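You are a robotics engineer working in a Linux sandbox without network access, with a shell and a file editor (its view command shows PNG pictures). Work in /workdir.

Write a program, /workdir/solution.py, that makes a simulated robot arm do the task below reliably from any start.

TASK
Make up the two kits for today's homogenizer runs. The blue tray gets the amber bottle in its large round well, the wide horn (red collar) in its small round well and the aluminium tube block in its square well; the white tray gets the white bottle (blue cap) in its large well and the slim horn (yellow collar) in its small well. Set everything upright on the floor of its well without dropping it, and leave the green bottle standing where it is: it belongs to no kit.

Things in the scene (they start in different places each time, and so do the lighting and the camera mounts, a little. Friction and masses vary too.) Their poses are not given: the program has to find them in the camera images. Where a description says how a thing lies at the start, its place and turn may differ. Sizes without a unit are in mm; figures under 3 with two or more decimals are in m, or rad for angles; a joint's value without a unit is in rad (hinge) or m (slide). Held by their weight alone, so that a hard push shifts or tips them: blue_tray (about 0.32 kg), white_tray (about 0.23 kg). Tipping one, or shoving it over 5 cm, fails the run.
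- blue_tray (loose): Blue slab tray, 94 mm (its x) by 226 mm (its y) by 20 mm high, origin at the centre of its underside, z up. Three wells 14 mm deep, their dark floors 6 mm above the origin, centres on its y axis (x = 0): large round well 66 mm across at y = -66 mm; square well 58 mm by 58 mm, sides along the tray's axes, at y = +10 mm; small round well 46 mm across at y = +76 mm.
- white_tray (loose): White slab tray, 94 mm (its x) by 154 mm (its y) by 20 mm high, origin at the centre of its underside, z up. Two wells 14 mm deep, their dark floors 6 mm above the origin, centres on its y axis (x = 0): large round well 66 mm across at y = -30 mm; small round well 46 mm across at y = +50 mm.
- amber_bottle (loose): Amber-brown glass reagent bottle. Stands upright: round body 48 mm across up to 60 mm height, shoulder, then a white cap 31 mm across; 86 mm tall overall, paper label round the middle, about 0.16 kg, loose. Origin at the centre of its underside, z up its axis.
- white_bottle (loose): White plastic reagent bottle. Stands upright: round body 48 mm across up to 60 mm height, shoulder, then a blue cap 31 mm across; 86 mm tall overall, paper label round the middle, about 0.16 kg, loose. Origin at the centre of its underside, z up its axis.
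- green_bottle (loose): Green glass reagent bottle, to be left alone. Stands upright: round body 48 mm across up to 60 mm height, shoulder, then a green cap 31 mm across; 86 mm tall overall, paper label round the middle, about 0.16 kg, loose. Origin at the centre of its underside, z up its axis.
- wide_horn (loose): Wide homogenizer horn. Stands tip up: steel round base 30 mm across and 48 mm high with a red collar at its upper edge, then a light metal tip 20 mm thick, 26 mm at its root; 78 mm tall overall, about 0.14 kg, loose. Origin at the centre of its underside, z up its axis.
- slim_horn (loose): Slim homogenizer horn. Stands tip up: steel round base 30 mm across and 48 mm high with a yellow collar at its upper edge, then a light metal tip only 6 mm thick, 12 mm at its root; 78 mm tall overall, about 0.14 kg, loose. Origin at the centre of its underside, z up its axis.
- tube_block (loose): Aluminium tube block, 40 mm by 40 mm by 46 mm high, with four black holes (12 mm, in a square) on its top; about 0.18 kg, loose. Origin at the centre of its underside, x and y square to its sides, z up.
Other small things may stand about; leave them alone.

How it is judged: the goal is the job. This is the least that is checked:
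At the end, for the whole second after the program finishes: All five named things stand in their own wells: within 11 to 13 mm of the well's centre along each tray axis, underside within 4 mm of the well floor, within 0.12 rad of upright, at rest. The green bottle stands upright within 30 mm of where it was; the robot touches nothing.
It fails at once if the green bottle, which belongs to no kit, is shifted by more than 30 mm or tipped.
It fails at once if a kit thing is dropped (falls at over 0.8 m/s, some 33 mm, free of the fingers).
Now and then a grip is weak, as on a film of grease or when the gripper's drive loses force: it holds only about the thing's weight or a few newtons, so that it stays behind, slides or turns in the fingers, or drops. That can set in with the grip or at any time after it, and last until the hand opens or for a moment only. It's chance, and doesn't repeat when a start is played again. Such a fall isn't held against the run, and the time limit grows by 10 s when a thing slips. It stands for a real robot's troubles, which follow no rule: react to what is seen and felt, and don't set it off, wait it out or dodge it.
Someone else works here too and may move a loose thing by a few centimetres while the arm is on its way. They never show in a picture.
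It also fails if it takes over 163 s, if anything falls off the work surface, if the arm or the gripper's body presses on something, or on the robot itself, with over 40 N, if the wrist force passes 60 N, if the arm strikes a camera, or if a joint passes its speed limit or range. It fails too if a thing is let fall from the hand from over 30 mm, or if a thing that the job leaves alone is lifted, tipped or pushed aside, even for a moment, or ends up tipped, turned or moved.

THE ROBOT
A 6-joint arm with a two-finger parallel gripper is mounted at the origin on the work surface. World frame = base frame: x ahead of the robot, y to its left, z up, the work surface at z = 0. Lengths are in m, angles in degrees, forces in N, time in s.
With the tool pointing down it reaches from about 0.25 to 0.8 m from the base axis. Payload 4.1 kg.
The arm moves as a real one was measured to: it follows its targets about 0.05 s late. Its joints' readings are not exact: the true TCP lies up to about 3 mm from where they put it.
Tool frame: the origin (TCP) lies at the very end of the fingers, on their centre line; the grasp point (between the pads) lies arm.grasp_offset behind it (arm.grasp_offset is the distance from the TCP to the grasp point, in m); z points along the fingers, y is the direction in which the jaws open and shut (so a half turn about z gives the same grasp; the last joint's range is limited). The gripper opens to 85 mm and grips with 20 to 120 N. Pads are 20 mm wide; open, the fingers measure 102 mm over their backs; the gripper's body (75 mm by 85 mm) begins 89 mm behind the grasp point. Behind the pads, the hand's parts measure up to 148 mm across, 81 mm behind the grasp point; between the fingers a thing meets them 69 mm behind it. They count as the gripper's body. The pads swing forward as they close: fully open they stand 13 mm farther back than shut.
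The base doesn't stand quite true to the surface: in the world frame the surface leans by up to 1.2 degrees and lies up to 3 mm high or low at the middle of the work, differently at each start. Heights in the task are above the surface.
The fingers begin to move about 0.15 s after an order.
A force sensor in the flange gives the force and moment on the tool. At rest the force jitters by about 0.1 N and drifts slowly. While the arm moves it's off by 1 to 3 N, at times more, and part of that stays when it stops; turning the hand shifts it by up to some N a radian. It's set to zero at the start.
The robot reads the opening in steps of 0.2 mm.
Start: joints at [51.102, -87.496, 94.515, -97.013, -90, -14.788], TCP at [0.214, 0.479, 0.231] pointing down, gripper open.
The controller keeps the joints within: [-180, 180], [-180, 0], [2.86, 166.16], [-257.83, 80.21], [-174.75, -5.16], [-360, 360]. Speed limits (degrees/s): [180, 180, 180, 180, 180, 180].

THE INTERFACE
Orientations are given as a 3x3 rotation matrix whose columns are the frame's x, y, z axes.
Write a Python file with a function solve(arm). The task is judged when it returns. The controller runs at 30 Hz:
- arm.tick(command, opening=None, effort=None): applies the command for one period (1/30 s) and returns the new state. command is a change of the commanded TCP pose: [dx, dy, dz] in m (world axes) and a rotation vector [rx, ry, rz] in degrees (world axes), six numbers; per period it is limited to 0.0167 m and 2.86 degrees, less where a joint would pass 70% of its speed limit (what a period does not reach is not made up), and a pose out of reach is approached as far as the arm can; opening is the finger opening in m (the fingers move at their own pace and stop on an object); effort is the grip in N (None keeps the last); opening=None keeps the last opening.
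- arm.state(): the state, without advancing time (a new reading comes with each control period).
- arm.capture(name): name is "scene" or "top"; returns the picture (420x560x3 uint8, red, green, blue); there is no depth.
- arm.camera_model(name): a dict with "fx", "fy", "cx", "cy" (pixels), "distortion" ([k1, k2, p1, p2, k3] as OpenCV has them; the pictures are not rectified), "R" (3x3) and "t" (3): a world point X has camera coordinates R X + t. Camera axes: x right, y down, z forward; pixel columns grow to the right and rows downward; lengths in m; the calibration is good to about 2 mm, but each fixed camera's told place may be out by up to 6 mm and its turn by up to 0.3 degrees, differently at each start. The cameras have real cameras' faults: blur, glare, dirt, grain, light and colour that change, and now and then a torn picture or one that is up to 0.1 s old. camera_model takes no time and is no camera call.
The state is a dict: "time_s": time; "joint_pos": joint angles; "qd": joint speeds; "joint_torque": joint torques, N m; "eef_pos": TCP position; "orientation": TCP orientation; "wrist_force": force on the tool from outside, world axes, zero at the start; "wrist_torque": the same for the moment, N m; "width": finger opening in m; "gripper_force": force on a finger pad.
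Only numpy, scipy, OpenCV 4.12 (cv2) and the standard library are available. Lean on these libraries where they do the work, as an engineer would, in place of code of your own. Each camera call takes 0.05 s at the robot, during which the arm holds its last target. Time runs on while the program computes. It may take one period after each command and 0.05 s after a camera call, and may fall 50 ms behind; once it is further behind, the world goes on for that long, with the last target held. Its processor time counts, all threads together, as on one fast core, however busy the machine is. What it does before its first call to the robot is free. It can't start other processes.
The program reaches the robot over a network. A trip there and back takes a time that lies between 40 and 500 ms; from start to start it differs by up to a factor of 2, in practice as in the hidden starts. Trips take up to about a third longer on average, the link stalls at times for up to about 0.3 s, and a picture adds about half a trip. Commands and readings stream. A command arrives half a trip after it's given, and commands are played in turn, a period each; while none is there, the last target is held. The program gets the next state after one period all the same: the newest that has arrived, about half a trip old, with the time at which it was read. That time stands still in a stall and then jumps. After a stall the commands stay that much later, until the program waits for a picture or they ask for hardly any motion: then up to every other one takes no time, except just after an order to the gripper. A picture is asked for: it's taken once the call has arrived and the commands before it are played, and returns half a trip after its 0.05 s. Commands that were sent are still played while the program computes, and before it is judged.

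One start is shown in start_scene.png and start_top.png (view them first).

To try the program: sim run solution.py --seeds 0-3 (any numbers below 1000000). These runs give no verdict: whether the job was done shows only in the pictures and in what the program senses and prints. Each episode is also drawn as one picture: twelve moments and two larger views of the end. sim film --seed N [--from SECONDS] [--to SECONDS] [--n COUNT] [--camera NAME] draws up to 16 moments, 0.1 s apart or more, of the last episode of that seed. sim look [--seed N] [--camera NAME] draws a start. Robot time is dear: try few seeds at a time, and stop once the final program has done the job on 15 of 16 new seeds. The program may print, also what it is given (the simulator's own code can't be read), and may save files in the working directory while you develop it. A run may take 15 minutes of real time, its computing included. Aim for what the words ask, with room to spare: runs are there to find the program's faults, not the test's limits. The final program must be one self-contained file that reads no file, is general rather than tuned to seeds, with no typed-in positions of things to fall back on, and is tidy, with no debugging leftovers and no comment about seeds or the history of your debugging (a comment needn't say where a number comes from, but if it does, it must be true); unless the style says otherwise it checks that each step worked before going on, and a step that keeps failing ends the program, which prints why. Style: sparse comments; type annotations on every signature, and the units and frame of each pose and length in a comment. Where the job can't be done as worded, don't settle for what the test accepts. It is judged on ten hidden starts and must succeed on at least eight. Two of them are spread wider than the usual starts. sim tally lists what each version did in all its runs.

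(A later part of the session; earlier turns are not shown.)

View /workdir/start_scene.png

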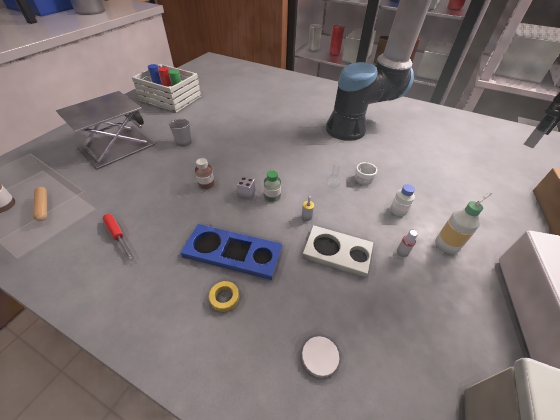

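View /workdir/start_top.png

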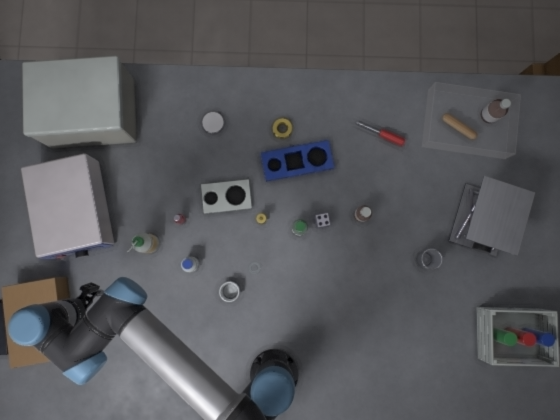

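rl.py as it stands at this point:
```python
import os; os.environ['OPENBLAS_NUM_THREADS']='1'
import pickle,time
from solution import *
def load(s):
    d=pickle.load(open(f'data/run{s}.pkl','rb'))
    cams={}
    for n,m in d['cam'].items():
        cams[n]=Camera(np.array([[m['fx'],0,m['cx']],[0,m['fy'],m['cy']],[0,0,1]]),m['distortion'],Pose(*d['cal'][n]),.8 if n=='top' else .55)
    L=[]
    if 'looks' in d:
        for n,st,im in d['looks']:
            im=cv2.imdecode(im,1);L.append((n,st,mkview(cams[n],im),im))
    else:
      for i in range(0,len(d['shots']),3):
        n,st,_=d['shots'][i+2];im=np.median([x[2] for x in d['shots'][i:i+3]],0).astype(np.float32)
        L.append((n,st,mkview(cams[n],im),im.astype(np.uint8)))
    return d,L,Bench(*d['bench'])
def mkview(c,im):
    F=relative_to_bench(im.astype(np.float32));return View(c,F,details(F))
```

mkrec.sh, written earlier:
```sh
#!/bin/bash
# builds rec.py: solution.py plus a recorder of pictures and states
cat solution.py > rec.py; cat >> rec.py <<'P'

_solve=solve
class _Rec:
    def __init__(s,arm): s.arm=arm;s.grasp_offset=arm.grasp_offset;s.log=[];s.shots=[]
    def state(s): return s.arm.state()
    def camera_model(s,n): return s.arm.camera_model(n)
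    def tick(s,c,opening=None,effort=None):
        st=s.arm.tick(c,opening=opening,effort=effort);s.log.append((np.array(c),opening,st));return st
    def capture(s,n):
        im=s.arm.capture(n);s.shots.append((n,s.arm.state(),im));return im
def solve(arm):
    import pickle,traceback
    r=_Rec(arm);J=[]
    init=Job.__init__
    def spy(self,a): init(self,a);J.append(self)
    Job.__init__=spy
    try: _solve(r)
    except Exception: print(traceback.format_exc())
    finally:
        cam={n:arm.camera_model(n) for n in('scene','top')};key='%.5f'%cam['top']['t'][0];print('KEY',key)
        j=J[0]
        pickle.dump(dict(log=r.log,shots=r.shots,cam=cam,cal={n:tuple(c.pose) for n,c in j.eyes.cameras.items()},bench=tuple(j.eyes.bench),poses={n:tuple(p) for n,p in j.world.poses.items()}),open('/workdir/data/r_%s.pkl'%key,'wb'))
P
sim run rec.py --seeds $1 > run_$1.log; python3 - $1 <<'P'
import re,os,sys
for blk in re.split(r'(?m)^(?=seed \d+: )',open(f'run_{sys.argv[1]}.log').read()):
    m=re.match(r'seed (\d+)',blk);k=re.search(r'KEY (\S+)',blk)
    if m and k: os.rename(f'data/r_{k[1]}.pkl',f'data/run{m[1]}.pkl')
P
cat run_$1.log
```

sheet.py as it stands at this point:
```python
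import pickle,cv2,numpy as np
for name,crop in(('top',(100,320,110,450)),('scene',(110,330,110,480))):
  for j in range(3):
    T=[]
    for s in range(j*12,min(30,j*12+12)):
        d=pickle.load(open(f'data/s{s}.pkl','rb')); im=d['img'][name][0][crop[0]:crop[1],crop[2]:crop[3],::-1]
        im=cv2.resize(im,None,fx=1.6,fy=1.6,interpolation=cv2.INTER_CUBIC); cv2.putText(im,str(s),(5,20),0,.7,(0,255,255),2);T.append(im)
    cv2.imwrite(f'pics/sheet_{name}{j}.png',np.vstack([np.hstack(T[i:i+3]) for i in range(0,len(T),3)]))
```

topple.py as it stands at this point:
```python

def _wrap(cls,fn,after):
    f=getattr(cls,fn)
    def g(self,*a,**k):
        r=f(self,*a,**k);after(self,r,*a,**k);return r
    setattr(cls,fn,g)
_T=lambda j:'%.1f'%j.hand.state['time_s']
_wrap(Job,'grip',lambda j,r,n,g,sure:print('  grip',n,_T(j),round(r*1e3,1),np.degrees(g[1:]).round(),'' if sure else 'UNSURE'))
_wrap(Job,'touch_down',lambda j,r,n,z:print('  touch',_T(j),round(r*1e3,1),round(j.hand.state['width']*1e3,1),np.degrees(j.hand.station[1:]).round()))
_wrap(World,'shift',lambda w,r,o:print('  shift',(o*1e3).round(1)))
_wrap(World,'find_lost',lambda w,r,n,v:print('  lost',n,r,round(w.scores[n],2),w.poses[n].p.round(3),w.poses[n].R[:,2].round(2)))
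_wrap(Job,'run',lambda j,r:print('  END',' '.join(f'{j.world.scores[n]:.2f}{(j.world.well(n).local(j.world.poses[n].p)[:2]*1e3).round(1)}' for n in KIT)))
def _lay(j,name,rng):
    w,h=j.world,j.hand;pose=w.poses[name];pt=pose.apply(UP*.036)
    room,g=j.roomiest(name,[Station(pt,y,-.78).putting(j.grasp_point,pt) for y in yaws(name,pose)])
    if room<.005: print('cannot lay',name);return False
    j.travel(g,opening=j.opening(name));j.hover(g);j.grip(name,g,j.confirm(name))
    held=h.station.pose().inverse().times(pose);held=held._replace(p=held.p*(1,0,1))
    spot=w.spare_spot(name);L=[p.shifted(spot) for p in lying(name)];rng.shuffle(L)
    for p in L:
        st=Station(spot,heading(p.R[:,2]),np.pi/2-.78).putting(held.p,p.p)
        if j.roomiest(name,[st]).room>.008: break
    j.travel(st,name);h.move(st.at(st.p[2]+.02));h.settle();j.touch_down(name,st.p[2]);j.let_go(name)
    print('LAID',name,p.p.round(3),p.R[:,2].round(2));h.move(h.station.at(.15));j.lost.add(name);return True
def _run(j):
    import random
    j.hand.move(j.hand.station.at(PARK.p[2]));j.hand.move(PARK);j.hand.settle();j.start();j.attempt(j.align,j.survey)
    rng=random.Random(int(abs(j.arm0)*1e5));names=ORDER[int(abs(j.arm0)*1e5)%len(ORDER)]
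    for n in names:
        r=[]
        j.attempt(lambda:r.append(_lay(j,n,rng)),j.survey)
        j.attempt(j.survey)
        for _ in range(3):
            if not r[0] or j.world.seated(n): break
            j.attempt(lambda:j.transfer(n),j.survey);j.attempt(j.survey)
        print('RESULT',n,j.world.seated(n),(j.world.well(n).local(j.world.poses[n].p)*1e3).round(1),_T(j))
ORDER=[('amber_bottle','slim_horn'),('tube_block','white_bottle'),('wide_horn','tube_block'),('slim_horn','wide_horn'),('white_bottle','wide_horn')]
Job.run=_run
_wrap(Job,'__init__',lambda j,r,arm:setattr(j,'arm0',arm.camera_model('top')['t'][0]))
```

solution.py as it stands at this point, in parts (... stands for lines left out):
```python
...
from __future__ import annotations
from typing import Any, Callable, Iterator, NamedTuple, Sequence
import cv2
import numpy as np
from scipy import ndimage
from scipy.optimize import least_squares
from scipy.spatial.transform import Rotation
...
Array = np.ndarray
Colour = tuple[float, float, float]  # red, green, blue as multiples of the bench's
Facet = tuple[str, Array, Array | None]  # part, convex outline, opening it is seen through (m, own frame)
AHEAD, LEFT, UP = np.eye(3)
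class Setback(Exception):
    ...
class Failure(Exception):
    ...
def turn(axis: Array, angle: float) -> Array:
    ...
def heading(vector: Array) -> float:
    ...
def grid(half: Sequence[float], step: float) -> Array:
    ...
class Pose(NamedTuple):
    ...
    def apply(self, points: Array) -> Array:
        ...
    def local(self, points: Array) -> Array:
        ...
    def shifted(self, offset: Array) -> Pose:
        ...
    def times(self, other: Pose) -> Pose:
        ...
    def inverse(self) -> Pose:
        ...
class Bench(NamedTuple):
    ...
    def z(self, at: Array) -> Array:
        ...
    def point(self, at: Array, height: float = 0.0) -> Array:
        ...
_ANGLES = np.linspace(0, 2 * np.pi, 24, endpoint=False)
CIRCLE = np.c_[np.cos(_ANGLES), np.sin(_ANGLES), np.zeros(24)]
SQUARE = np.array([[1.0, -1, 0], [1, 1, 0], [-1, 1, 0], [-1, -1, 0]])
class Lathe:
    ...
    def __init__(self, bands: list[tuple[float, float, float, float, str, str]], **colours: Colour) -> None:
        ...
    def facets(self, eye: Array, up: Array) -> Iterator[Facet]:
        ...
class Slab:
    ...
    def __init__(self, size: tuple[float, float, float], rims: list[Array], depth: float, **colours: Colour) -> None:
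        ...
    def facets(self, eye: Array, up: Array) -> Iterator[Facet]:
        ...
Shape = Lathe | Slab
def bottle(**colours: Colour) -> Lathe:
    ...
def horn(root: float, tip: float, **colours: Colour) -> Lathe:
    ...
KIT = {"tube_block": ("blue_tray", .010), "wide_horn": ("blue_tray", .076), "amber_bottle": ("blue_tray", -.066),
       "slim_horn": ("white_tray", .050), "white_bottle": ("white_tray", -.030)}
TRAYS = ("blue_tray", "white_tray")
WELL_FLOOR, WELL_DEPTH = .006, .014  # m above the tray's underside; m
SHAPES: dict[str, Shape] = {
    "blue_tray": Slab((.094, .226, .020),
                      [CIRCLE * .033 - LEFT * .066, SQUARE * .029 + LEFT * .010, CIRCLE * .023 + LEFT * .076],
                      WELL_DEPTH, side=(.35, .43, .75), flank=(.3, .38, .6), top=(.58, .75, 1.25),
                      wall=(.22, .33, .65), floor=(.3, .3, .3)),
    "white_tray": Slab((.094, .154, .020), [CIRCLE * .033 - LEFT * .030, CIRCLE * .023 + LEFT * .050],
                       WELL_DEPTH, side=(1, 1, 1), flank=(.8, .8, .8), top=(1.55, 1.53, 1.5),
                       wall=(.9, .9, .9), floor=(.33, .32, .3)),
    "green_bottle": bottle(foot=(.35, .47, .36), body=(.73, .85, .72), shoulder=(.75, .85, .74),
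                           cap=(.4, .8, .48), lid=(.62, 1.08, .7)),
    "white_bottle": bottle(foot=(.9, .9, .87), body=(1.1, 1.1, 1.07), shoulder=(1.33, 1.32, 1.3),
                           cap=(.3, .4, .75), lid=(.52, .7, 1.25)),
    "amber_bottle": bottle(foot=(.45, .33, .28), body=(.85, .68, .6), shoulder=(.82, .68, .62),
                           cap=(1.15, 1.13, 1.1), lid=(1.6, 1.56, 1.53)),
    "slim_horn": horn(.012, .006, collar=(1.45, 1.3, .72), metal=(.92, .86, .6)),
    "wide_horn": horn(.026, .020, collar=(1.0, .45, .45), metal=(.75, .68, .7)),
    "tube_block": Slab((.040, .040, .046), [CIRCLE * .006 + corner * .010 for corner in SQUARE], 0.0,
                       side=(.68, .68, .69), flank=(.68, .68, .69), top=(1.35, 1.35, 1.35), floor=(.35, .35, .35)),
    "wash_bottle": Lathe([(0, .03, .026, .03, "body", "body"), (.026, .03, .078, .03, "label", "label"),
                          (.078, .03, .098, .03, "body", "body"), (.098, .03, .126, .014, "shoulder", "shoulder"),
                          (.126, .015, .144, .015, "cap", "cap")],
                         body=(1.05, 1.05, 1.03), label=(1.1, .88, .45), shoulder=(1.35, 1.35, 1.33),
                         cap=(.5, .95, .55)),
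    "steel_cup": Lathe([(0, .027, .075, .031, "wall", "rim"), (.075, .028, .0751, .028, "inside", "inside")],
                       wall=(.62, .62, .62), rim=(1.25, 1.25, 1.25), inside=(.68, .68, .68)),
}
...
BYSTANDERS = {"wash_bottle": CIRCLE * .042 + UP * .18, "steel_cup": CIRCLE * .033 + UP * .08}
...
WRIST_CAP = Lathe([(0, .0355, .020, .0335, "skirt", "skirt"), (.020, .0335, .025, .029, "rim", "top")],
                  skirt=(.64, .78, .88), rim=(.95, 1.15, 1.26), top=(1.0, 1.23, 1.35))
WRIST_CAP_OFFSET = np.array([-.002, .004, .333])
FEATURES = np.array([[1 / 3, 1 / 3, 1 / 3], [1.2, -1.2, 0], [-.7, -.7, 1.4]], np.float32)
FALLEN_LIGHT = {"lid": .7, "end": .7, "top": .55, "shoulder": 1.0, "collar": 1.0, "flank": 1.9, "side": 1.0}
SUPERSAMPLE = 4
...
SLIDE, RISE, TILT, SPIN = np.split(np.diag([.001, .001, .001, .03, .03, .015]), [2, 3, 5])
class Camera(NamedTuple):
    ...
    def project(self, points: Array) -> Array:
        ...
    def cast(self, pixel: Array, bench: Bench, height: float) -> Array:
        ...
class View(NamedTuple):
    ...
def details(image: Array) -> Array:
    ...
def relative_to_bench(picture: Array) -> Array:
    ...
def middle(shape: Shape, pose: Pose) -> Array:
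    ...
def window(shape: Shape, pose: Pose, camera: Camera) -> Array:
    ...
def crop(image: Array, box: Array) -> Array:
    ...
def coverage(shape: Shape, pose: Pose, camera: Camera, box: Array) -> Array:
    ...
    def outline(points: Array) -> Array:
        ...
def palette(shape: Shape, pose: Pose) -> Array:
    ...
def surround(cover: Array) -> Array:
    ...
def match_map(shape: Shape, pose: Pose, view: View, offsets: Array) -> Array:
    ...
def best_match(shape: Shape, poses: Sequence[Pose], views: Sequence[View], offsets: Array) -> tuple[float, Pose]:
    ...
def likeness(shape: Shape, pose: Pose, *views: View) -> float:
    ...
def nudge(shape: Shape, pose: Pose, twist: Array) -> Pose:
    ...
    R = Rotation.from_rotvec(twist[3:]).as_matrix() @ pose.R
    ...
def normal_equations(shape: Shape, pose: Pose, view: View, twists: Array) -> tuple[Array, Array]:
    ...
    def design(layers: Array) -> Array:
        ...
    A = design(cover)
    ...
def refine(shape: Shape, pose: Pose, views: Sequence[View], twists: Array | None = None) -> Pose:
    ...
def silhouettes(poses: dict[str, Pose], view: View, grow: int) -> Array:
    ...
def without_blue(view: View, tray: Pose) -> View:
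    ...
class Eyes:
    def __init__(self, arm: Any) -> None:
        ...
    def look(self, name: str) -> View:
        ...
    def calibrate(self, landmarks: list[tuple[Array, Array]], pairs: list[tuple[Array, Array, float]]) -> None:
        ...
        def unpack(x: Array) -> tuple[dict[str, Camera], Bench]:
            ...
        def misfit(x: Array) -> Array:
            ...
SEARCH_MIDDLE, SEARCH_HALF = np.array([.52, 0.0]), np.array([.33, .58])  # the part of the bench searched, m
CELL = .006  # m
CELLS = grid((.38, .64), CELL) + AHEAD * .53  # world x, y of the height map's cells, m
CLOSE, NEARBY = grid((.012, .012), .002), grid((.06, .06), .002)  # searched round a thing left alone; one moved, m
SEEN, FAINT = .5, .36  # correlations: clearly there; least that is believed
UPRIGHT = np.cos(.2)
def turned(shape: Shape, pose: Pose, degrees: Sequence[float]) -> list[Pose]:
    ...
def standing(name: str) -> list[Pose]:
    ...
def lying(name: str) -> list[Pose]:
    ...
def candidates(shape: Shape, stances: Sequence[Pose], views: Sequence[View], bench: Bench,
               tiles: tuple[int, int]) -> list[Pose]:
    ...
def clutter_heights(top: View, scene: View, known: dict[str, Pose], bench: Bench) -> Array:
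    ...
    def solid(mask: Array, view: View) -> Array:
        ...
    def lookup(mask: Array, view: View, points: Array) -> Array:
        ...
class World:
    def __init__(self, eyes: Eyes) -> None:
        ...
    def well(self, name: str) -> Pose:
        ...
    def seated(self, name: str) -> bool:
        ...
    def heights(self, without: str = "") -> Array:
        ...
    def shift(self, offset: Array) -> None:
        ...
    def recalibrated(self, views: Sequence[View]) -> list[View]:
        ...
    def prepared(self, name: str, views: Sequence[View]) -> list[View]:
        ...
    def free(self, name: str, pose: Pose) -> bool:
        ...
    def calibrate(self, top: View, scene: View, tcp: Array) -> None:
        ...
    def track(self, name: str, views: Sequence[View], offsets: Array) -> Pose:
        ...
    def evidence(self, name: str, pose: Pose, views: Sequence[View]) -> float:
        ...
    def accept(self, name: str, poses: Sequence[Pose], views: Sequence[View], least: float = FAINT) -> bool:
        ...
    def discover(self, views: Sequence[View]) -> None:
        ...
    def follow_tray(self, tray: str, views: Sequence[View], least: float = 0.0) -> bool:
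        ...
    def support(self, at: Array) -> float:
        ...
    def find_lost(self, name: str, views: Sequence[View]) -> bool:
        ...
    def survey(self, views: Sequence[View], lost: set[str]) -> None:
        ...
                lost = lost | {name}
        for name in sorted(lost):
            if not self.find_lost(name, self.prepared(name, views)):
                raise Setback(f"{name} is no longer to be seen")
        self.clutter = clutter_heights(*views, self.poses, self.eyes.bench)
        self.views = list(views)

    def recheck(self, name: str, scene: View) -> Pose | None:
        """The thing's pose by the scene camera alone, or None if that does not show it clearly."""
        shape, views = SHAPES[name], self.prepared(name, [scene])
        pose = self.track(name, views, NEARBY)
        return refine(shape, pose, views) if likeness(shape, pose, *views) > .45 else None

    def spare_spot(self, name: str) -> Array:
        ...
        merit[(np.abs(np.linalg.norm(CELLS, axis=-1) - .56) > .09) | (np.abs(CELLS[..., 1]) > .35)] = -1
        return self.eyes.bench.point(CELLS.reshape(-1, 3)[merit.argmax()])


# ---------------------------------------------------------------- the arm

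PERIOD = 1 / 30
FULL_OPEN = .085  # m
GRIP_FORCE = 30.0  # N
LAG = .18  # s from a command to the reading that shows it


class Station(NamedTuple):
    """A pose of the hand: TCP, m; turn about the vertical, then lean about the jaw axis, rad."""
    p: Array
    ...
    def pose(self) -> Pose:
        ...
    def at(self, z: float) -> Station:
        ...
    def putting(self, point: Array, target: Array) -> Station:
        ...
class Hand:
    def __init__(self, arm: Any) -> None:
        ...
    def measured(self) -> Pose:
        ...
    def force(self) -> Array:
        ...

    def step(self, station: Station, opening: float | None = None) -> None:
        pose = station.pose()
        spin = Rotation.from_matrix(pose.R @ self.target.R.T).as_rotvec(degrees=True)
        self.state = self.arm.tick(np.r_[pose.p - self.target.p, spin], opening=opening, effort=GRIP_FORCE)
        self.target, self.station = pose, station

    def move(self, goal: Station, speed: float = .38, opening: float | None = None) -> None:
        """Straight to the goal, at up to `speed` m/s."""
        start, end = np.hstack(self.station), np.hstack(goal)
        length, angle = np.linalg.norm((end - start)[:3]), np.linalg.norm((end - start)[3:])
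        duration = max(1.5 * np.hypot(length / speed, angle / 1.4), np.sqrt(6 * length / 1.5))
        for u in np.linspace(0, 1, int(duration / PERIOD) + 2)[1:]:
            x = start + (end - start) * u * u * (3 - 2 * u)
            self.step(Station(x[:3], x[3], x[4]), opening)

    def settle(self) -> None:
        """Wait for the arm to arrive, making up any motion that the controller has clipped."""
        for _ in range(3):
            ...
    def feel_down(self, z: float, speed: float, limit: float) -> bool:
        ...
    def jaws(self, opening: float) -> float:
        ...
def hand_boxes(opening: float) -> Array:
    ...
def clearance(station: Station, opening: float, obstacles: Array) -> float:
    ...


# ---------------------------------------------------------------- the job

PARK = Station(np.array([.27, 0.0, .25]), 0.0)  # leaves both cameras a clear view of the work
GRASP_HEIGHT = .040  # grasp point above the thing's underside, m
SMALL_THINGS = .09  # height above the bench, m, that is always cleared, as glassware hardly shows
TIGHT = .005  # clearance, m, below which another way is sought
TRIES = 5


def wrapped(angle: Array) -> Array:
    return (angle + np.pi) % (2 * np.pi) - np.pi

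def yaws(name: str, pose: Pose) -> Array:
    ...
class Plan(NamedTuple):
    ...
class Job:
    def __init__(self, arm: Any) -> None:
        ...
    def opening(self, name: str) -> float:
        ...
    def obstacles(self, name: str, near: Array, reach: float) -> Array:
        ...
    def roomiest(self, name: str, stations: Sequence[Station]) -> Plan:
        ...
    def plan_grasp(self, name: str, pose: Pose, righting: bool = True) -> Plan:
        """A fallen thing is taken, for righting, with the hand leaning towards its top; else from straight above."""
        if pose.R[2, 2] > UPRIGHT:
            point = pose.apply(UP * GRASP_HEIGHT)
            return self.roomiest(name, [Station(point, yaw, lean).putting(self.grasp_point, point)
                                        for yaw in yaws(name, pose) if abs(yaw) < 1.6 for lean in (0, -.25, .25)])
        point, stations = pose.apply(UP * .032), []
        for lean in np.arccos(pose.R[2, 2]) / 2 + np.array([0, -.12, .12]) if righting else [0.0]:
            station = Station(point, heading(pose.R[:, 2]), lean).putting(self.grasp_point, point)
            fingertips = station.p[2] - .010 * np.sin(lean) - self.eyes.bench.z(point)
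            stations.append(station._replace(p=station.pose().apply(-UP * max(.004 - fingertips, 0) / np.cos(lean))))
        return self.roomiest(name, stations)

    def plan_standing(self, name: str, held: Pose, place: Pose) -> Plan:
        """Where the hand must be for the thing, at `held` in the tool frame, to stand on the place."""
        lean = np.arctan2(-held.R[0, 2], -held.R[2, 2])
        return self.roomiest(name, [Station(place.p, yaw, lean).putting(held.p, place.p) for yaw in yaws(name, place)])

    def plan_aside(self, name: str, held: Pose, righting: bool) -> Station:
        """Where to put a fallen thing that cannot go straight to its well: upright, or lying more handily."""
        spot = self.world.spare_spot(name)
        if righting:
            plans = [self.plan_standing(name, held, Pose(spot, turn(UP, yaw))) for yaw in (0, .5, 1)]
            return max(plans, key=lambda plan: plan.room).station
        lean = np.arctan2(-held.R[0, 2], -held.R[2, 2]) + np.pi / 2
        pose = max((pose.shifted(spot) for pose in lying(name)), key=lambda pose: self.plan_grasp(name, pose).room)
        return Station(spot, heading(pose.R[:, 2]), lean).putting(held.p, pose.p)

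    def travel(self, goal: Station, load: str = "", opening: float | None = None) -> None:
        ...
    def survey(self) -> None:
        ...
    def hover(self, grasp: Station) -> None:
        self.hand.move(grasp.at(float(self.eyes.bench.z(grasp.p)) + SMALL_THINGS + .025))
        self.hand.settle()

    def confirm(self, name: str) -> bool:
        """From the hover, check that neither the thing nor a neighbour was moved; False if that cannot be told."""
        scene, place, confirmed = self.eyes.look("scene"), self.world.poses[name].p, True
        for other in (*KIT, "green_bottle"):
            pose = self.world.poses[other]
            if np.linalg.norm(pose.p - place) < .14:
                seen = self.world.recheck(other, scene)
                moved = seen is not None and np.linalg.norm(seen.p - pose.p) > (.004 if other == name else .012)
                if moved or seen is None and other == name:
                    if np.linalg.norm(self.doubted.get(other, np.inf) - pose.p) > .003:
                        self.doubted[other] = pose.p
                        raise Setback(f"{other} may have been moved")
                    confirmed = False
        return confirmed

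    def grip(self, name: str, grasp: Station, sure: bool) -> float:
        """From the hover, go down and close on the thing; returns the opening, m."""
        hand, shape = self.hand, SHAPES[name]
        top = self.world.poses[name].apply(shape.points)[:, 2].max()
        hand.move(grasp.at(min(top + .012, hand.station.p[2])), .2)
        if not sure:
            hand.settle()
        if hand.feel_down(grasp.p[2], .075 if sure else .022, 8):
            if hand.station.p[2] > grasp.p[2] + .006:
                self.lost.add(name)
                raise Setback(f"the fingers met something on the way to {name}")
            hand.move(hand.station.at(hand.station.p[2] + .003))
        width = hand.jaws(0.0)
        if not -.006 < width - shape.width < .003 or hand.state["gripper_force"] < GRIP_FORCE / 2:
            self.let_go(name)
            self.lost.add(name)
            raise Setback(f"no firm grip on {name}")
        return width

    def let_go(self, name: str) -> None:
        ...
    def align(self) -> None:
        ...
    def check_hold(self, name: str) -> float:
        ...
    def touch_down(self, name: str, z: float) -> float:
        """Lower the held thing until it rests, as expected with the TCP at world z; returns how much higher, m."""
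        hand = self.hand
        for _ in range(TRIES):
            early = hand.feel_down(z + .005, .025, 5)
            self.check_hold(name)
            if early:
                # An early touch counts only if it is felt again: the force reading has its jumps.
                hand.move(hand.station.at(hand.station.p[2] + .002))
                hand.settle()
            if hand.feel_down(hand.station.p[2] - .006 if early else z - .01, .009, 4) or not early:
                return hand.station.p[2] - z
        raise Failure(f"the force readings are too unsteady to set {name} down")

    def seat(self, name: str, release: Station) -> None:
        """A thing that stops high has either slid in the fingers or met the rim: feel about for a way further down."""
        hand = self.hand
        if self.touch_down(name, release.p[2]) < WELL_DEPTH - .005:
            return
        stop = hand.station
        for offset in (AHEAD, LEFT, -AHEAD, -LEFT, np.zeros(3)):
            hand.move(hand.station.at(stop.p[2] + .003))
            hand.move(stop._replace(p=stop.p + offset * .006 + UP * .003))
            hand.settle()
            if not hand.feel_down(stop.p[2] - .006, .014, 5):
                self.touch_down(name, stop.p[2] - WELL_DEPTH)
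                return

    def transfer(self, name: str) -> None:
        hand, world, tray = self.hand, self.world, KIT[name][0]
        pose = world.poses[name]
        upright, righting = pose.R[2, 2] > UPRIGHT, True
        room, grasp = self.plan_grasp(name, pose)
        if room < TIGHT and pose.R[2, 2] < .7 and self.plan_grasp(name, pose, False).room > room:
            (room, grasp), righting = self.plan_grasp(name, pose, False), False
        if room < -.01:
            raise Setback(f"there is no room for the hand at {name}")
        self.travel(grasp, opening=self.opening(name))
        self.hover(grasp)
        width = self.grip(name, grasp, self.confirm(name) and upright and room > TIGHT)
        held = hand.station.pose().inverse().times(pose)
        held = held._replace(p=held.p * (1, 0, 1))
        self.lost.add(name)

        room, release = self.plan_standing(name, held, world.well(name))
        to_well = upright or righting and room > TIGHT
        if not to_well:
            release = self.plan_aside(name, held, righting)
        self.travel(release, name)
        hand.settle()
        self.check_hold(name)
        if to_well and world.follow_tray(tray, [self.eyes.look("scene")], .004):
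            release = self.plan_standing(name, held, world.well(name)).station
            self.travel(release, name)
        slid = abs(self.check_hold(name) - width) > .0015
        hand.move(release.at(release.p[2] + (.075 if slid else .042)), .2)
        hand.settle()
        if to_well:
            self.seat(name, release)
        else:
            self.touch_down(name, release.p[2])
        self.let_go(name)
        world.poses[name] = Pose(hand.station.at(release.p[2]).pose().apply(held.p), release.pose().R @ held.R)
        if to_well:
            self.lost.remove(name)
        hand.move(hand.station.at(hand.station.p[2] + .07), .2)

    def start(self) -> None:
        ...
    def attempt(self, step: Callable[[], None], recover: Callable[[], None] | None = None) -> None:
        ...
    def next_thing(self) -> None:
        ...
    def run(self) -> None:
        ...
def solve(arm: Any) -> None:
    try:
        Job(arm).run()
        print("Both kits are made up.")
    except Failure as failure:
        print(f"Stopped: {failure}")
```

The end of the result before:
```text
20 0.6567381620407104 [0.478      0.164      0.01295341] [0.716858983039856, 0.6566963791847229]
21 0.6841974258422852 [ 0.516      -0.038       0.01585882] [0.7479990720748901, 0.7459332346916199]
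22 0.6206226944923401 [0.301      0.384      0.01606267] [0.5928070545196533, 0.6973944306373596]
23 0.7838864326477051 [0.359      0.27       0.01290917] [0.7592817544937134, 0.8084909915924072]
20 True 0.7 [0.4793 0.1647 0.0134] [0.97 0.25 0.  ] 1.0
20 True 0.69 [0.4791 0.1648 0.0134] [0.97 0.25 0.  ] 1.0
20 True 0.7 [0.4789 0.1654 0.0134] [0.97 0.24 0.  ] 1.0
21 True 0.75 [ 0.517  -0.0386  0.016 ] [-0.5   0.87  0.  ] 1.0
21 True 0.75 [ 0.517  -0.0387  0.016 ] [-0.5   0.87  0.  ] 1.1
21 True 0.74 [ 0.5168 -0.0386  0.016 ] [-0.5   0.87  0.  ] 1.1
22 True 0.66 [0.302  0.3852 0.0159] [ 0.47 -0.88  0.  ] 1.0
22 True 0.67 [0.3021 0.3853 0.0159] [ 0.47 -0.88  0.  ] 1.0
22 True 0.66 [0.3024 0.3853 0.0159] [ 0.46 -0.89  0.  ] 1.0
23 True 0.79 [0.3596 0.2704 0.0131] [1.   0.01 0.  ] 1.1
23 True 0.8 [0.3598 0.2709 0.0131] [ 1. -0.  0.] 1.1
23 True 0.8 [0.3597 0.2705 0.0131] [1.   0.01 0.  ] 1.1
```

```bash
cd /workdir; python3 - <<'E'
import pickle
k={s:'%.5f'%pickle.load(open(f'data/s{s}.pkl','rb'))['cam']['top']['t'][0] for s in range(20,28)}
t=open('topple.py').read()
t=t.replace("ORDER[int(abs(j.arm0)*1e5)%len(ORDER)]","ORDER['%.5f'%j.arm0]")
t+="ORDER=%r\n"%{k[20]:('slim_horn','tube_block'),k[21]:('wide_horn','tube_block'),k[22]:('tube_block','slim_horn'),k[23]:('amber_bottle','wide_horn')}
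open('topple.py','w').write(t)
E
./mkrec.sh 20-23 topple.py | cut -c1-260
cat trace.py > rim.py; cat >> rim.py <<'E'
_ps=Job.plan_standing;_pg=Job.plan_grasp
_OFF={'tube_block':(.011,0,0),'wide_horn':(-.007,.007,0),'white_bottle':(0,-.011,0)}
def _a(j,n,held,place):
    if n in('amber_bottle','slim_horn') and j.finger_gap<.012: held=held._replace(p=held.p-UP*.018)
    return _ps(j,n,held,place.shifted(np.array(_OFF.get(n,(0,0,0)))))
def _b(j,n,pose,r=True): return _pg(j,n,pose.shifted(UP*.018) if n in('amber_bottle','slim_horn') else pose,r)
Job.plan_standing=_a;Job.plan_grasp=_b
E
./mkrec.sh 24 rim.py | cut -c1-260
```

```text
seed 20: ran (123.31 s, 12.14 s of it while the program computed)
  peaks (forces smoothed over 0.04 s; joint_speed as a share of its limit): {'wrist_N': 17.19, 'joint_speed': 0.6}
  printed:
      grip tube_block 14.7 38.4 [-89.   0.] 
      shift [-1.9 -0.   0. ]
      grip tube_block 20.6 38.4 [1. 0.] 
      shift [-0.  0. -0.]
      grip slim_horn 30.2 28.0 [-180.  -45.] 
      touch 37.7 6.6 28.0 [15. 45.]
    LAID slim_horn [0.474 0.164 0.013] [0.97 0.26 0.  ]
      lost slim_horn True 0.7 [0.479 0.166 0.013] [0.97 0.24 0.  ]
    45 s: white_bottle may have been moved
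      grip slim_horn 54.8 27.5 [14. 38.] UNSURE
      touch 62.0 1.3 27.5 [ 40. -52.]
    RESULT slim_horn True [-1.1  1.5 -0. ] 66.1
      grip tube_block 74.2 38.9 [-178.  -45.] 
      touch 81.8 1.8 38.9 [60. 45.]
    LAID tube_block [0.452 0.076 0.019] [0.5  0.87 0.  ]
      lost tube_block True 0.82 [0.454 0.078 0.019] [0.5  0.87 0.  ]
      grip tube_block 94.2 38.7 [60. 38.] UNSURE
    98 s: tube_block has slipped out of the hand
      lost tube_block True 0.8 [0.455 0.08  0.019] [0.36 0.93 0.  ]
      grip tube_block 109.8 38.9 [69. 38.] UNSURE
      touch 116.8 2.7 38.9 [  0. -52.]
    RESULT tube_block True [-0.9  1.2  0. ] 120.1
    Both kits are made up.
    KEY -0.01573 121.65
seed 21: ran (104.0 s, 10.18 s of it while the program computed)
  peaks (forces smoothed over 0.04 s; joint_speed as a share of its limit): {'wrist_N': 26.59, 'joint_speed': 0.5}
  printed:
      grip wide_horn 14.9 28.0 [-90.   0.] 
      shift [-1.8 -0.   0. ]
      grip wide_horn 20.9 27.9 [0. 0.] 
      shift [ 0.  -1.8  0. ]
      grip wide_horn 27.1 27.9 [ 30. -45.] 
      touch 34.0 6.1 27.9 [-150.   45.]
    LAID wide_horn [0.528 0.014 0.016] [-0.87 -0.5   0.  ]
      lost wide_horn True 0.72 [0.529 0.014 0.016] [-0.88 -0.48  0.  ]
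      grip wide_horn 48.2 27.5 [-152.   38.] UNSURE
      touch 56.8 1.5 27.5 [ 30. -52.]
    RESULT wide_horn True [-0.1  1.2 -0. ] 60.7
      grip tube_block 68.9 38.9 [160. -45.] 
      touch 75.8 1.0 38.9 [ 0. 45.]
    LAID tube_block [0.513 0.3   0.019] [1. 0. 0.]
      lost tube_block True 0.74 [0.514 0.302 0.019] [ 1.   -0.02  0.  ]
      grip tube_block 89.2 38.7 [-1. 38.] UNSURE
      touch 96.8 3.3 38.7 [ 78. -52.]
    RESULT tube_block True [-0.3 -1.   0. ] 100.9
    Both kits are made up.
    KEY 0.00364 102.4417
seed 22: ran (95.73 s, 10.07 s of it while the program computed)
  peaks (forces smoothed over 0.04 s; joint_speed as a share of its limit): {'wrist_N': 23.54, 'joint_speed': 0.45}
  printed:
      grip amber_bottle 14.6 46.2 [-40.   0.] 
      shift [-0.3 -0.3  0. ]
      grip amber_bottle 20.7 46.2 [50.  0.] 
      shift [ 0.5 -0.5  0. ]
      grip tube_block 26.7 38.7 [ 24. -45.] 
      touch 31.5 0.3 38.7 [ 0. 45.]
    LAID tube_block [ 0.471 -0.258  0.021] [1. 0. 0.]
      lost tube_block True 0.76 [ 0.472 -0.257  0.021] [1.   0.01 0.  ]
      grip tube_block 43.6 38.6 [ 1. 38.] UNSURE
      touch 50.8 1.7 38.6 [-86. -52.]
    RESULT tube_block True [0.1 1.4 0. ] 54.9
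      grip slim_horn 61.8 27.9 [ 30. -45.] 
      touch 67.8 3.0 27.9 [-60.  45.]
    LAID slim_horn [0.301 0.382 0.016] [ 0.5  -0.87  0.  ]
      lost slim_horn True 0.7 [0.303 0.383 0.016] [ 0.46 -0.89  0.  ]
      grip slim_horn 80.7 27.2 [-63.  38.] UNSURE
      touch 88.9 0.4 27.2 [ 40. -52.]
    RESULT slim_horn True [ 2.6  0.9 -0. ] 92.6
    Both kits are made up.
    KEY 0.02080 94.1417
seed 23: ran (97.83 s, 10.2 s of it while the program computed)
  peaks (forces smoothed over 0.04 s; joint_speed as a share of its limit): {'wrist_N': 20.3, 'joint_speed': 0.58}; upsets: ['amber_bottle was moved 27 mm at 12.4 s']
  printed:
      grip tube_block 13.9 38.4 [-70.   0.] 
      shift [ 0.2  0.1 -0. ]
      grip tube_block 19.4 38.4 [20.  0.] 
      shift [ 1.1 -3.1  0. ]
    23 s: amber_bottle may have been moved
      grip amber_bottle 32.4 46.0 [ 40. -45.] 
      touch 37.0 5.7 45.4 [45. 45.]
    LAID amber_bottle [ 0.512 -0.378  0.027] [0.71 0.71 0.  ]
      lost amber_bottle True 0.85 [ 0.513 -0.377  0.027] [0.69 0.72 0.  ]
      grip amber_bottle 49.6 46.0 [46. 38.] UNSURE
      touch 57.8 3.3 46.0 [-130.  -52.]
    RESULT amber_bottle True [1.3 3.3 0. ] 62.2
      grip wide_horn 68.0 27.9 [-10. -45.] 
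      touch 72.9 7.5 27.9 [ 0. 45.]
    LAID wide_horn [0.491 0.312 0.014] [1. 0. 0.]
      lost wide_horn True 0.73 [0.495 0.312 0.014] [1.   0.01 0.  ]
      grip wide_horn 84.6 27.5 [ 1. 38.] UNSURE
      touch 91.5 2.6 27.5 [-40. -52.]
    RESULT wide_horn True [-1.7  2.5  0. ] 95.0
    Both kits are made up.
    KEY -0.00798 96.25
seed 20 drawn, picture: /workdir/pics/film_62_20.png
seed 21 drawn, picture: /workdir/pics/film_62_21.png
seed 22 drawn, picture: /workdir/pics/film_62_22.png
seed 23 drawn, picture: /workdir/pics/film_62_23.png
4 run
seed 24: ran (134.12 s, 10.18 s of it while the program computed)
  peaks (forces smoothed over 0.04 s; joint_speed as a share of its limit): {'wrist_N': 42.28, 'joint_speed': 0.5}; upsets: ['amber_bottle was moved 35 mm at 10.8 s']
  printed:
    12 s: amber_bottle may have been moved
      grip amber_bottle 22.1 46.3 [-90.   0.] 
      shift [ 1.1  0.  -0. ]
      grip amber_bottle 28.2 46.3 [0. 0.] 
      shift [ 0.  -1.3  0. ]
      grip tube_block 35.5 38.2 [62.  0.] 
      touch 41.1 16.1 38.2 [1. 0.]
      touch 45.0 0.4 38.2 [1. 0.]
      grip wide_horn 53.9 28.0 [-10.   0.] 
      touch 59.6 15.5 28.0 [60.  0.]
      touch 61.7 0.7 28.0 [60.  0.]
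      grip amber_bottle 70.5 45.5 [0. 0.] 
      touch 76.5 18.2 45.5 [50.  0.]
    91 s: no firm grip on amber_bottle
      lost amber_bottle True 0.65 [ 0.609 -0.281  0.004] [0. 0. 1.]
      grip slim_horn 100.7 27.1 [20.  0.] 
      touch 106.0 21.4 27.1 [0. 0.]
      grip white_bottle 120.6 46.5 [  0. -14.] 
      touch 127.5 1.8 46.5 [  0. -14.]
      END 0.68[4.7 0.2] 0.51[-2.   6.3] 0.67[ 3.8 -2.2] 0.57[-5.1  7.7] 0.62[ 1.3 -9.5]
    Both kits are made up.
    KEY 0.01749 132.425
seed 24 drawn, picture: /workdir/pics/film_63_24.png
1 run
```

```bash
cd /workdir; python3 - <<'E'
import pickle,numpy as np
d=pickle.load(open('data/run20.pkl','rb'))
for c,o,s in d['log']:
    t=s['time_s']
    if 93.6<t<95.4: print(round(t,2),o,(s['eef_pos']*1e3).round(1),s['wrist_force'].round(1),round(s['width'],4),round(s['gripper_force'],1))
d=pickle.load(open('data/run24.pkl','rb'));last=0
for c,o,s in d['log']:
    f=np.linalg.norm(s['wrist_force'])
    if f>24: print(round(s['time_s'],2),(c[:3]*1e3).round(2),(s['eef_pos']*1e3).round(1),s['wrist_force'].round(1))
E
sim film --seed 20 --from 93.8 --to 96 --n 12; sim tally
```

```text
93.63 None [466.1  99.    8.7] [ 0.9  0.9 -3.4] 0.062 0.0
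93.67 None [466.1  99.    8.7] [ 0.9  1.  -3.4] 0.062 0.0
93.7 None [466.1  99.    8.8] [ 1.1  1.  -3.3] 0.062 0.0
93.73 None [466.1  99.1   8.8] [ 0.8  0.9 -3.5] 0.062 0.0
93.77 None [466.1  99.1   8.8] [ 1.   1.1 -3.7] 0.062 0.0
93.8 None [466.2  99.1   8.8] [ 0.8  1.  -3.1] 0.062 0.0
93.83 None [466.2  99.    8.8] [ 0.8  0.9 -3.2] 0.0614 0.0
93.87 None [466.2  99.1   8.8] [ 0.6  1.  -3.2] 0.0572 0.0
93.9 None [466.2  99.1   8.8] [ 0.8  0.8 -3.2] 0.0523 0.0
93.93 None [466.2  99.    8.8] [ 0.8  1.2 -3.5] 0.0473 0.0
93.97 None [466.2  99.1   8.8] [ 0.8  1.  -3.6] 0.0423 0.0
94.0 None [466.2  99.    9. ] [-0.3 -0.1  2.5] 0.0387 30.1
94.03 None [466.3  99.    9.1] [ 0.8  0.9 -0.2] 0.0387 30.2
94.07 None [466.3  99.    9. ] [1.  1.6 0.6] 0.0387 30.3
94.1 None [466.3  99.    9. ] [0.7 1.4 0.8] 0.0387 30.3
94.13 None [466.3  99.    9.1] [0.8 1.7 0.6] 0.0387 30.3
94.17 None [466.3  99.    9.1] [1.3 1.6 0.6] 0.0387 30.3
94.2 None [466.3  99.    9. ] [ 0.6  1.  -2.7] 0.0387 30.7
94.23 None [466.3  99.    9. ] [ 1.1  1.4 -0.9] 0.0387 30.9
94.27 None [466.3  99.1   8.9] [ 1.   1.2 -4.1] 0.0395 9.3
94.3 None [466.2  99.1   8.9] [ 1.2  1.1 -3.7] 0.0395 9.2
94.33 None [466.1  99.    9.2] [ 1.6  1.3 -5.2] 0.0395 9.1
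94.37 None [465.9  99.   10.3] [ 1.7  0.9 -5.2] 0.0395 8.9
94.4 None [465.8  99.   12.4] [ 1.7  0.6 -5.6] 0.0395 8.6
94.43 None [465.8  99.   15.7] [ 0.5  0.6 -5.9] 0.0395 8.2
94.47 None [465.8  99.   19.9] [ 1.   0.3 -5.2] 0.0395 7.5
94.5 None [465.8  99.   25.1] [ 0.8  1.3 -5.3] 0.0395 6.8
94.53 None [465.9  99.   30.9] [ 0.2  0.6 -5.7] 0.0395 6.5
94.57 None [465.9  99.   37.4] [ 0.1  1.2 -4.9] 0.0392 8.3
94.6 None [465.9  99.   44.5] [ 1.7  0.2 -4.7] 0.0369 1.9
94.63 None [466.  99.  52.] [ 0.4  0.7 -4.3] 0.029 0.0
94.67 None [466.1  99.   59.8] [ 0.4  0.5 -4.1] 0.0209 0.0
94.7 None [466.1  99.   67.8] [ 0.5 -0.4 -3.9] 0.0128 0.0
94.73 None [466.1  99.   75.9] [ 0.5 -0.1 -3.9] 0.0047 0.0
94.77 None [466.2  99.1  84. ] [ 0.  -0.1 -3.4] 0.0005 0.0
94.8 None [466.2  99.1  92. ] [ 0.8  1.1 -4.3] 0.0 0.0
94.83 None [466.2  99.1  99.8] [ 0.9  0.7 -3.8] 0.0 0.0
94.87 None [466.2  99.1 107.3] [ 0.8  1.3 -3.9] 0.0 0.0
94.9 None [466.3  99.1 114.4] [ 1.   0.7 -4. ] 0.0 0.0
94.93 None [466.3  99.1 121. ] [ 1.2  0.8 -3.8] 0.0 0.0
94.97 None [466.3  99.1 126.9] [ 1.5  0.3 -3.2] 0.0 0.0
95.0 None [466.3  99.1 132.2] [ 1.1  0.8 -2.9] 0.0 0.0
95.03 None [466.4  99.1 136.6] [ 0.7  1.5 -2. ] 0.0 0.0
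95.07 None [466.4  99.1 140.1] [ 0.8  1.1 -1.8] 0.0 0.0
95.1 None [466.4  99.1 142.5] [ 1.3  1.2 -3. ] 0.0 0.0
95.13 None [466.4  99.1 143.8] [ 1.3  1.4 -3.7] 0.0 0.0
95.17 None [466.5  99.  144.2] [ 1.1  1.5 -3.9] 0.0 0.0
95.2 None [466.6  98.8 144.2] [ 0.7  1.2 -4.1] 0.0 0.0
95.23 None [466.8  98.4 144. ] [ 0.7  1.7 -4.3] 0.0 0.0
95.27 None [467.3  97.8 143.9] [ 0.5  1.5 -3.9] 0.0 0.0
95.3 None [468.   96.9 143.8] [ 0.6  1.9 -3.5] 0.0 0.0
95.33 None [468.8  95.7 143.8] [ 0.8  1.7 -3.4] 0.0 0.0
95.37 None [469.9  94.4 143.8] [ 1.3  1.7 -3.6] 0.0 0.0
21.92 [0. 0. 0.] [444.3 161.6  22.6] [-5.  -1.2 34. ]
40.48 [0.   0.   3.72] [ 615.4 -202.8   40.7] [-10.8   6.7  25.3]
40.5 [0.   0.   0.52] [ 615.4 -202.8   40.6] [-14.2   8.5  32.6]
40.53 [0.   0.   0.96] [ 615.5 -202.9   40.3] [-19.5  10.9  42.2]
42.01 [0. 0. 1.] [ 621.4 -202.8   41.1] [-10.6   7.   25.4]
58.98 [0.   0.   0.96] [ 596.9 -130.    40.3] [-9.   2.7 27.2]
75.92 [0.   0.   0.52] [ 605.3 -278.9   42.1] [-15.3   7.4  31.4]
75.94 [0.   0.   0.96] [ 605.3 -278.9   42. ] [-19.3   9.4  38.6]
75.97 [0.   0.   0.52] [ 605.3 -278.9   42.2] [-15.8   8.1  28.8]
77.45 [0.   0.   1.01] [ 611.3 -278.8   42.3] [-11.5   6.   23.2]
78.34 [0.   0.   1.03] [ 605.3 -272.8   42.4] [-11.6   5.6  22.4]
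79.22 [0.   0.   1.05] [ 599.3 -278.8   42.2] [-11.5   5.8  21.9]
80.15 [0.   0.   1.12] [ 605.3 -284.9   42.1] [-13.1   7.1  26.2]
80.98 [0. 0. 0.] [ 605.3 -278.8   42.3] [-10.8   5.8  22.9]
105.42 [0.   0.   0.96] [659.7 294.9  51.5] [-5.7 -0.6 27. ]
picture: /workdir/pics/part_1_20.png
version 1, grab.py: 2 runs, on seeds 0-1; peak wrist force 0 N, highest fall 0 mm, largest shift of a thing to be left alone 0 mm
version 2, grab.py: 30 runs, on seeds 0-29; peak wrist force 0 N, highest fall 0 mm, largest shift of a thing to be left alone 0 mm
version 3, exp1.py: 1 runs, on seeds 3; peak wrist force 2 N, highest fall 0 mm, largest shift of a thing to be left alone 0 mm
version 4, exp2.py: 10 runs, on seeds 4-13; peak wrist force 4 N, highest fall 0 mm, largest shift of a thing to be left alone 0 mm
version 5, rec.py: 3 runs, on seeds 1-3; peak wrist force 29 N, highest fall 2 mm, largest shift of a thing to be left alone 0 mm
version 6, rec.py: 8 runs, on seeds 4-11; peak wrist force 25 N, highest fall 0 mm, largest shift of a thing to be left alone 0 mm
version 7, rec.py: 4 runs, on seeds 20-23; peak wrist force 25 N, highest fall 2 mm, largest shift of a thing to be left alone 0 mm
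version 8, rec.py: 4 runs, on seeds 20-23; peak wrist force 27 N, highest fall 2 mm, largest shift of a thing to be left alone 0 mm
version 9, rec.py: 1 runs, on seeds 24; peak wrist force 42 N, highest fall 0 mm, largest shift of a thing to be left alone 0 mm
The program as it stands hasn't run.
```

```bash
cd /workdir; cat > t14.py <<'E'
from rl import *
T=[]
for s,n in((6,'white_bottle'),(5,'amber_bottle'),(8,'wide_horn'),(10,'slim_horn'),(11,'slim_horn'),(4,'wide_horn')):
    d,L,b=load(s);sh=SHAPES[n];o=f'{s} '
    for l in L[3:5]:
        P=Pose(b.point(l[1]['eef_pos']),np.eye(3));sc,Q=best_match(sh,[P],[l[2]],CLOSE);Q=refine(sh,Q,[l[2]])
        o+=f'{sc:.2f} {((Q.p-P.p)[:2]*1e3).round(1)} '
        T.append(cv2.resize(cv2.getRectSubPix(l[3],(50,80),tuple(l[2].camera.project(middle(sh,P)+UP*.02)))[...,::-1],None,fx=3,fy=3))
    print(o)
cv2.imwrite('pics/z.png',np.hstack(T))
E
python3 t14.py
```

View /workdir/pics/z.png

```text
6 0.76 [0.  1.1] 0.76 [1.9 0.1] 
5 0.56 [0. 1.] 0.69 [-0.7 -0. ] 
8 0.68 [ 0.3 -3. ] 0.78 [ 0.2 -0.2] 
10 0.85 [-3.7  0.7] 0.91 [-0. -0.] 
11 0.85 [ 0.  -0.9] 0.87 [0.1 0.1] 
4 0.75 [ 0.1 -1.5] 0.84 [-0. -0.]
```

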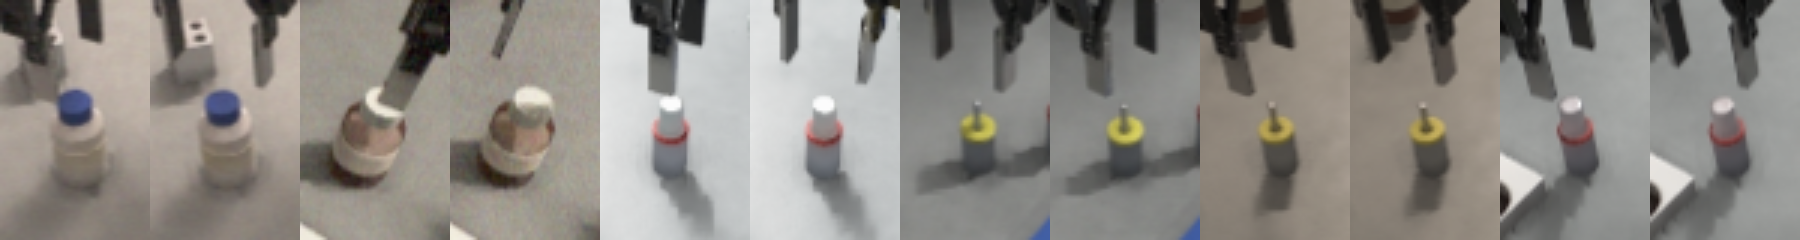

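```bash
cd /workdir; python3 - <<'E'
s=open('solution.py').read()
def rep(a,b):
    global s
    assert s.count(a)==1,a
    s=s.replace(a,b)
rep("GRIP_FORCE = 30.0  # N","GRIP_FORCE = 25.0  # N")
rep("FULL_OPEN = .085  # m\n","")
rep("SMALL_THINGS + .025))","HOVER))")
rep("TIGHT = .005 ","HOVER = .135  # height of the TCP above the bench, m, at which the fingers do not hide a thing below them\nTIGHT = .005 ")
rep('''    def move(self, goal: Station, speed: float = .38, opening: float | None = None) -> None:
        """Straight to the goal, at up to `speed` m/s."""''','''    def firm(self) -> bool:
        return self.state["gripper_force"] > .6 * GRIP_FORCE

    def move(self, goal: Station, speed: float = .38, opening: float | None = None, while_firm: bool = False) -> bool:
        """Straight to the goal, at up to `speed` m/s; with `while_firm`, stop and return False if the grip fails."""''')
rep('''            self.step(Station(x[:3], x[3], x[4]), opening)
''','''            self.step(Station(x[:3], x[3], x[4]), opening)
            if while_firm and not self.firm():
                return False
        return True
''')
rep('or hand.state["gripper_force"] < GRIP_FORCE / 2:','or not hand.firm():')
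rep("early = hand.feel_down(z + .005, .025, 5)","early = hand.feel_down(z + .005, .018, 5)")
rep(".075 if sure else .022",".075 if sure else .018")
rep("stop.p[2] - .006, .014, 5)","stop.p[2] - .006, .011, 4)")
rep('''        point, stations = pose.apply(UP * .032), []
''','''        point, stations = pose.apply(UP * (.032 + .010 * pose.R[2, 2])), []
        ground = max(pose.apply(SHAPES[name].points)[:, 2].min(), self.eyes.bench.z(point))
''')
rep("np.sin(lean) - self.eyes.bench.z(point)","np.sin(lean) - ground")
rep('''        self.lost.add(name)

        room, release''','''        self.lost.add(name)
        self.lift(name)

        room, release''')
rep('''    def seat(self''','''    def lift(self, name: str) -> None:
        """Raise the gripped thing; if the grip weakens meanwhile, put it straight back."""
        hand, start = self.hand, self.hand.station
        if not hand.move(start.at(start.p[2] + .09), .18, while_firm=True):
            hand.settle()
            self.check_hold(name)
            self.touch_down(name, start.p[2])
            self.let_go(name)
            raise Setback(f"the grip on {name} has weakened")

    def seat(self''')
rep('''            if np.linalg.norm(pose.p - place) < .14:
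                seen = self.world.recheck(other, scene)
''','''            if np.linalg.norm(pose.p - place) < .14 and not (other in KIT and self.world.seated(other)):
                seen = self.world.recheck(other, scene, .45 if other == name else .62)
''')
rep("def recheck(self, name: str, scene: View) ->","def recheck(self, name: str, scene: View, least: float = .45) ->")
rep("if likeness(shape, pose, *views) > .45 else None","if likeness(shape, pose, *views) > least else None")
rep("if np.abs(self.well(name).local(at)[:2]).max() < .011 for","if np.abs(self.well(name).local(at)[:2]).max() < .011 for") if 0 else None
rep('''    try:
        Job(arm).run()
        print("Both kits are made up.")
    except Failure as failure:
        print(f"Stopped: {failure}")
''','''    job = Job(arm)
    try:
        job.run()
    except Failure as failure:
        print(f"Stopped: {failure}")
        return
    off_centre = max(np.abs(job.world.well(name).local(job.world.poses[name].p)[:2]).max() for name in KIT)
    print(f"Both kits are made up; everything stands within {off_centre * 1000:.1f} mm of its well's centre.")
''')
open('solution.py','w').write(s)
E
cp topple.py aside.py; cat >> aside.py <<'E'
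ORDER={k:(v[0],) for k,v in ORDER.items()}
_pg=Job.plan_grasp;_ps=Job.plan_standing;_N={'aside':0}
_wrap(Job,'plan_aside',lambda j,r,n,h,ri:(_N.update(aside=_N['aside']+1),print('  aside',ri,r.p.round(3),np.degrees(r[1:]).round())))
def _b(j,n,pose,righting=True):
    p=_pg(j,n,pose,righting)
    return p._replace(room=0.) if righting and pose is j.world.poses[n] and pose.R[2,2]<.7 and _N['aside']==0 else p
def _a(j,n,held,place):
    p=_ps(j,n,held,place)
    return p._replace(room=0.) if abs(p.station.lean)>.4 and np.linalg.norm(place.p-j.world.well(n).p)<1e-6 else p
Job.plan_grasp=_b;Job.plan_standing=_a
E
./mkrec.sh 21-22 aside.py | cut -c1-200
```

```text
seed 21: ran (100.92 s, 9.97 s of it while the program computed)
  peaks (forces smoothed over 0.04 s; joint_speed as a share of its limit): {'wrist_N': 28.34, 'joint_speed': 0.48}
  printed:
      grip wide_horn 14.9 28.2 [-90.   0.] 
      shift [-1.8 -0.   0. ]
      grip wide_horn 21.2 28.2 [0. 0.] 
      shift [ 0.  -1.9  0. ]
      grip wide_horn 27.8 28.2 [ 40. -45.] 
      touch 35.1 6.0 28.2 [-150.   45.]
    LAID wide_horn [0.528 0.014 0.016] [-0.87 -0.5   0.  ]
      lost wide_horn True 0.69 [0.527 0.013 0.016] [-0.88 -0.47  0.  ]
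      grip wide_horn 50.1 27.9 [-152.    0.] UNSURE
      aside False [0.512 0.019 0.005] [-90.   0.]
      touch 56.6 0.7 27.9 [-90.   0.]
      lost wide_horn True 0.79 [0.515 0.051 0.016] [-0.03 -1.    0.  ]
      grip wide_horn 69.6 27.9 [-92.  38.] UNSURE
      aside True [0.516 0.021 0.029] [ 40. -52.]
      touch 77.5 1.0 27.9 [ 40. -52.]
      lost wide_horn True 0.72 [0.511 0.017 0.001] [0. 0. 1.]
      grip wide_horn 87.6 28.2 [10.  0.] 
      touch 94.2 1.0 28.2 [0. 0.]
    RESULT wide_horn True [-0.6  1.3 -0. ] 97.8
    Both kits are made up; everything stands within 229.5 mm of its well's centre.
    KEY 0.00364 99.375
seed 22: ran (111.27 s, 13.64 s of it while the program computed)
  peaks (forces smoothed over 0.04 s; joint_speed as a share of its limit): {'wrist_N': 19.44, 'joint_speed': 0.48}
  printed:
      grip amber_bottle 14.9 46.3 [-40.   0.] 
      shift [-0.1 -0.2  0. ]
      grip amber_bottle 21.2 46.3 [50.  0.] 
      shift [ 0.5 -0.5  0. ]
      grip tube_block 27.5 38.9 [ 24. -45.] 
      touch 32.6 0.0 38.9 [ 0. 45.]
    LAID tube_block [ 0.471 -0.258  0.021] [1. 0. 0.]
      lost tube_block True 0.76 [ 0.472 -0.257  0.021] [1.   0.02 0.  ]
      grip tube_block 45.6 38.9 [1. 0.] UNSURE
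      aside False [ 0.461 -0.26   0.006] [-165.    0.]
      touch 54.1 0.6 38.9 [-165.    0.]
      lost tube_block True 0.67 [ 0.45  -0.264  0.022] [0.96 0.27 0.  ]
      grip tube_block 68.7 38.9 [16. 38.] UNSURE
      aside True [ 0.461 -0.259  0.026] [ 29. -52.]
      touch 75.7 1.4 38.9 [ 29. -52.]
      lost tube_block True 0.61 [ 0.442 -0.246  0.022] [ 0.51 -0.86  0.  ]
    84 s: tube_block may have been moved
      grip tube_block 95.7 38.9 [-62.  38.] UNSURE
      aside True [ 0.449 -0.241  0.026] [ 29. -52.]
      touch 103.3 -0.4 38.7 [ 29. -52.]
      lost tube_block True 0.73 [ 0.418 -0.258  0.022] [0.87 0.49 0.  ]
    RESULT tube_block False [-275.3 -197.    18. ] 106.7
    Both kits are made up; everything stands within 561.4 mm of its well's centre.
    KEY 0.02080 109.6833
seed 21 drawn, picture: /workdir/pics/film_65_21.png
seed 22 drawn, picture: /workdir/pics/film_65_22.png
2 run
```

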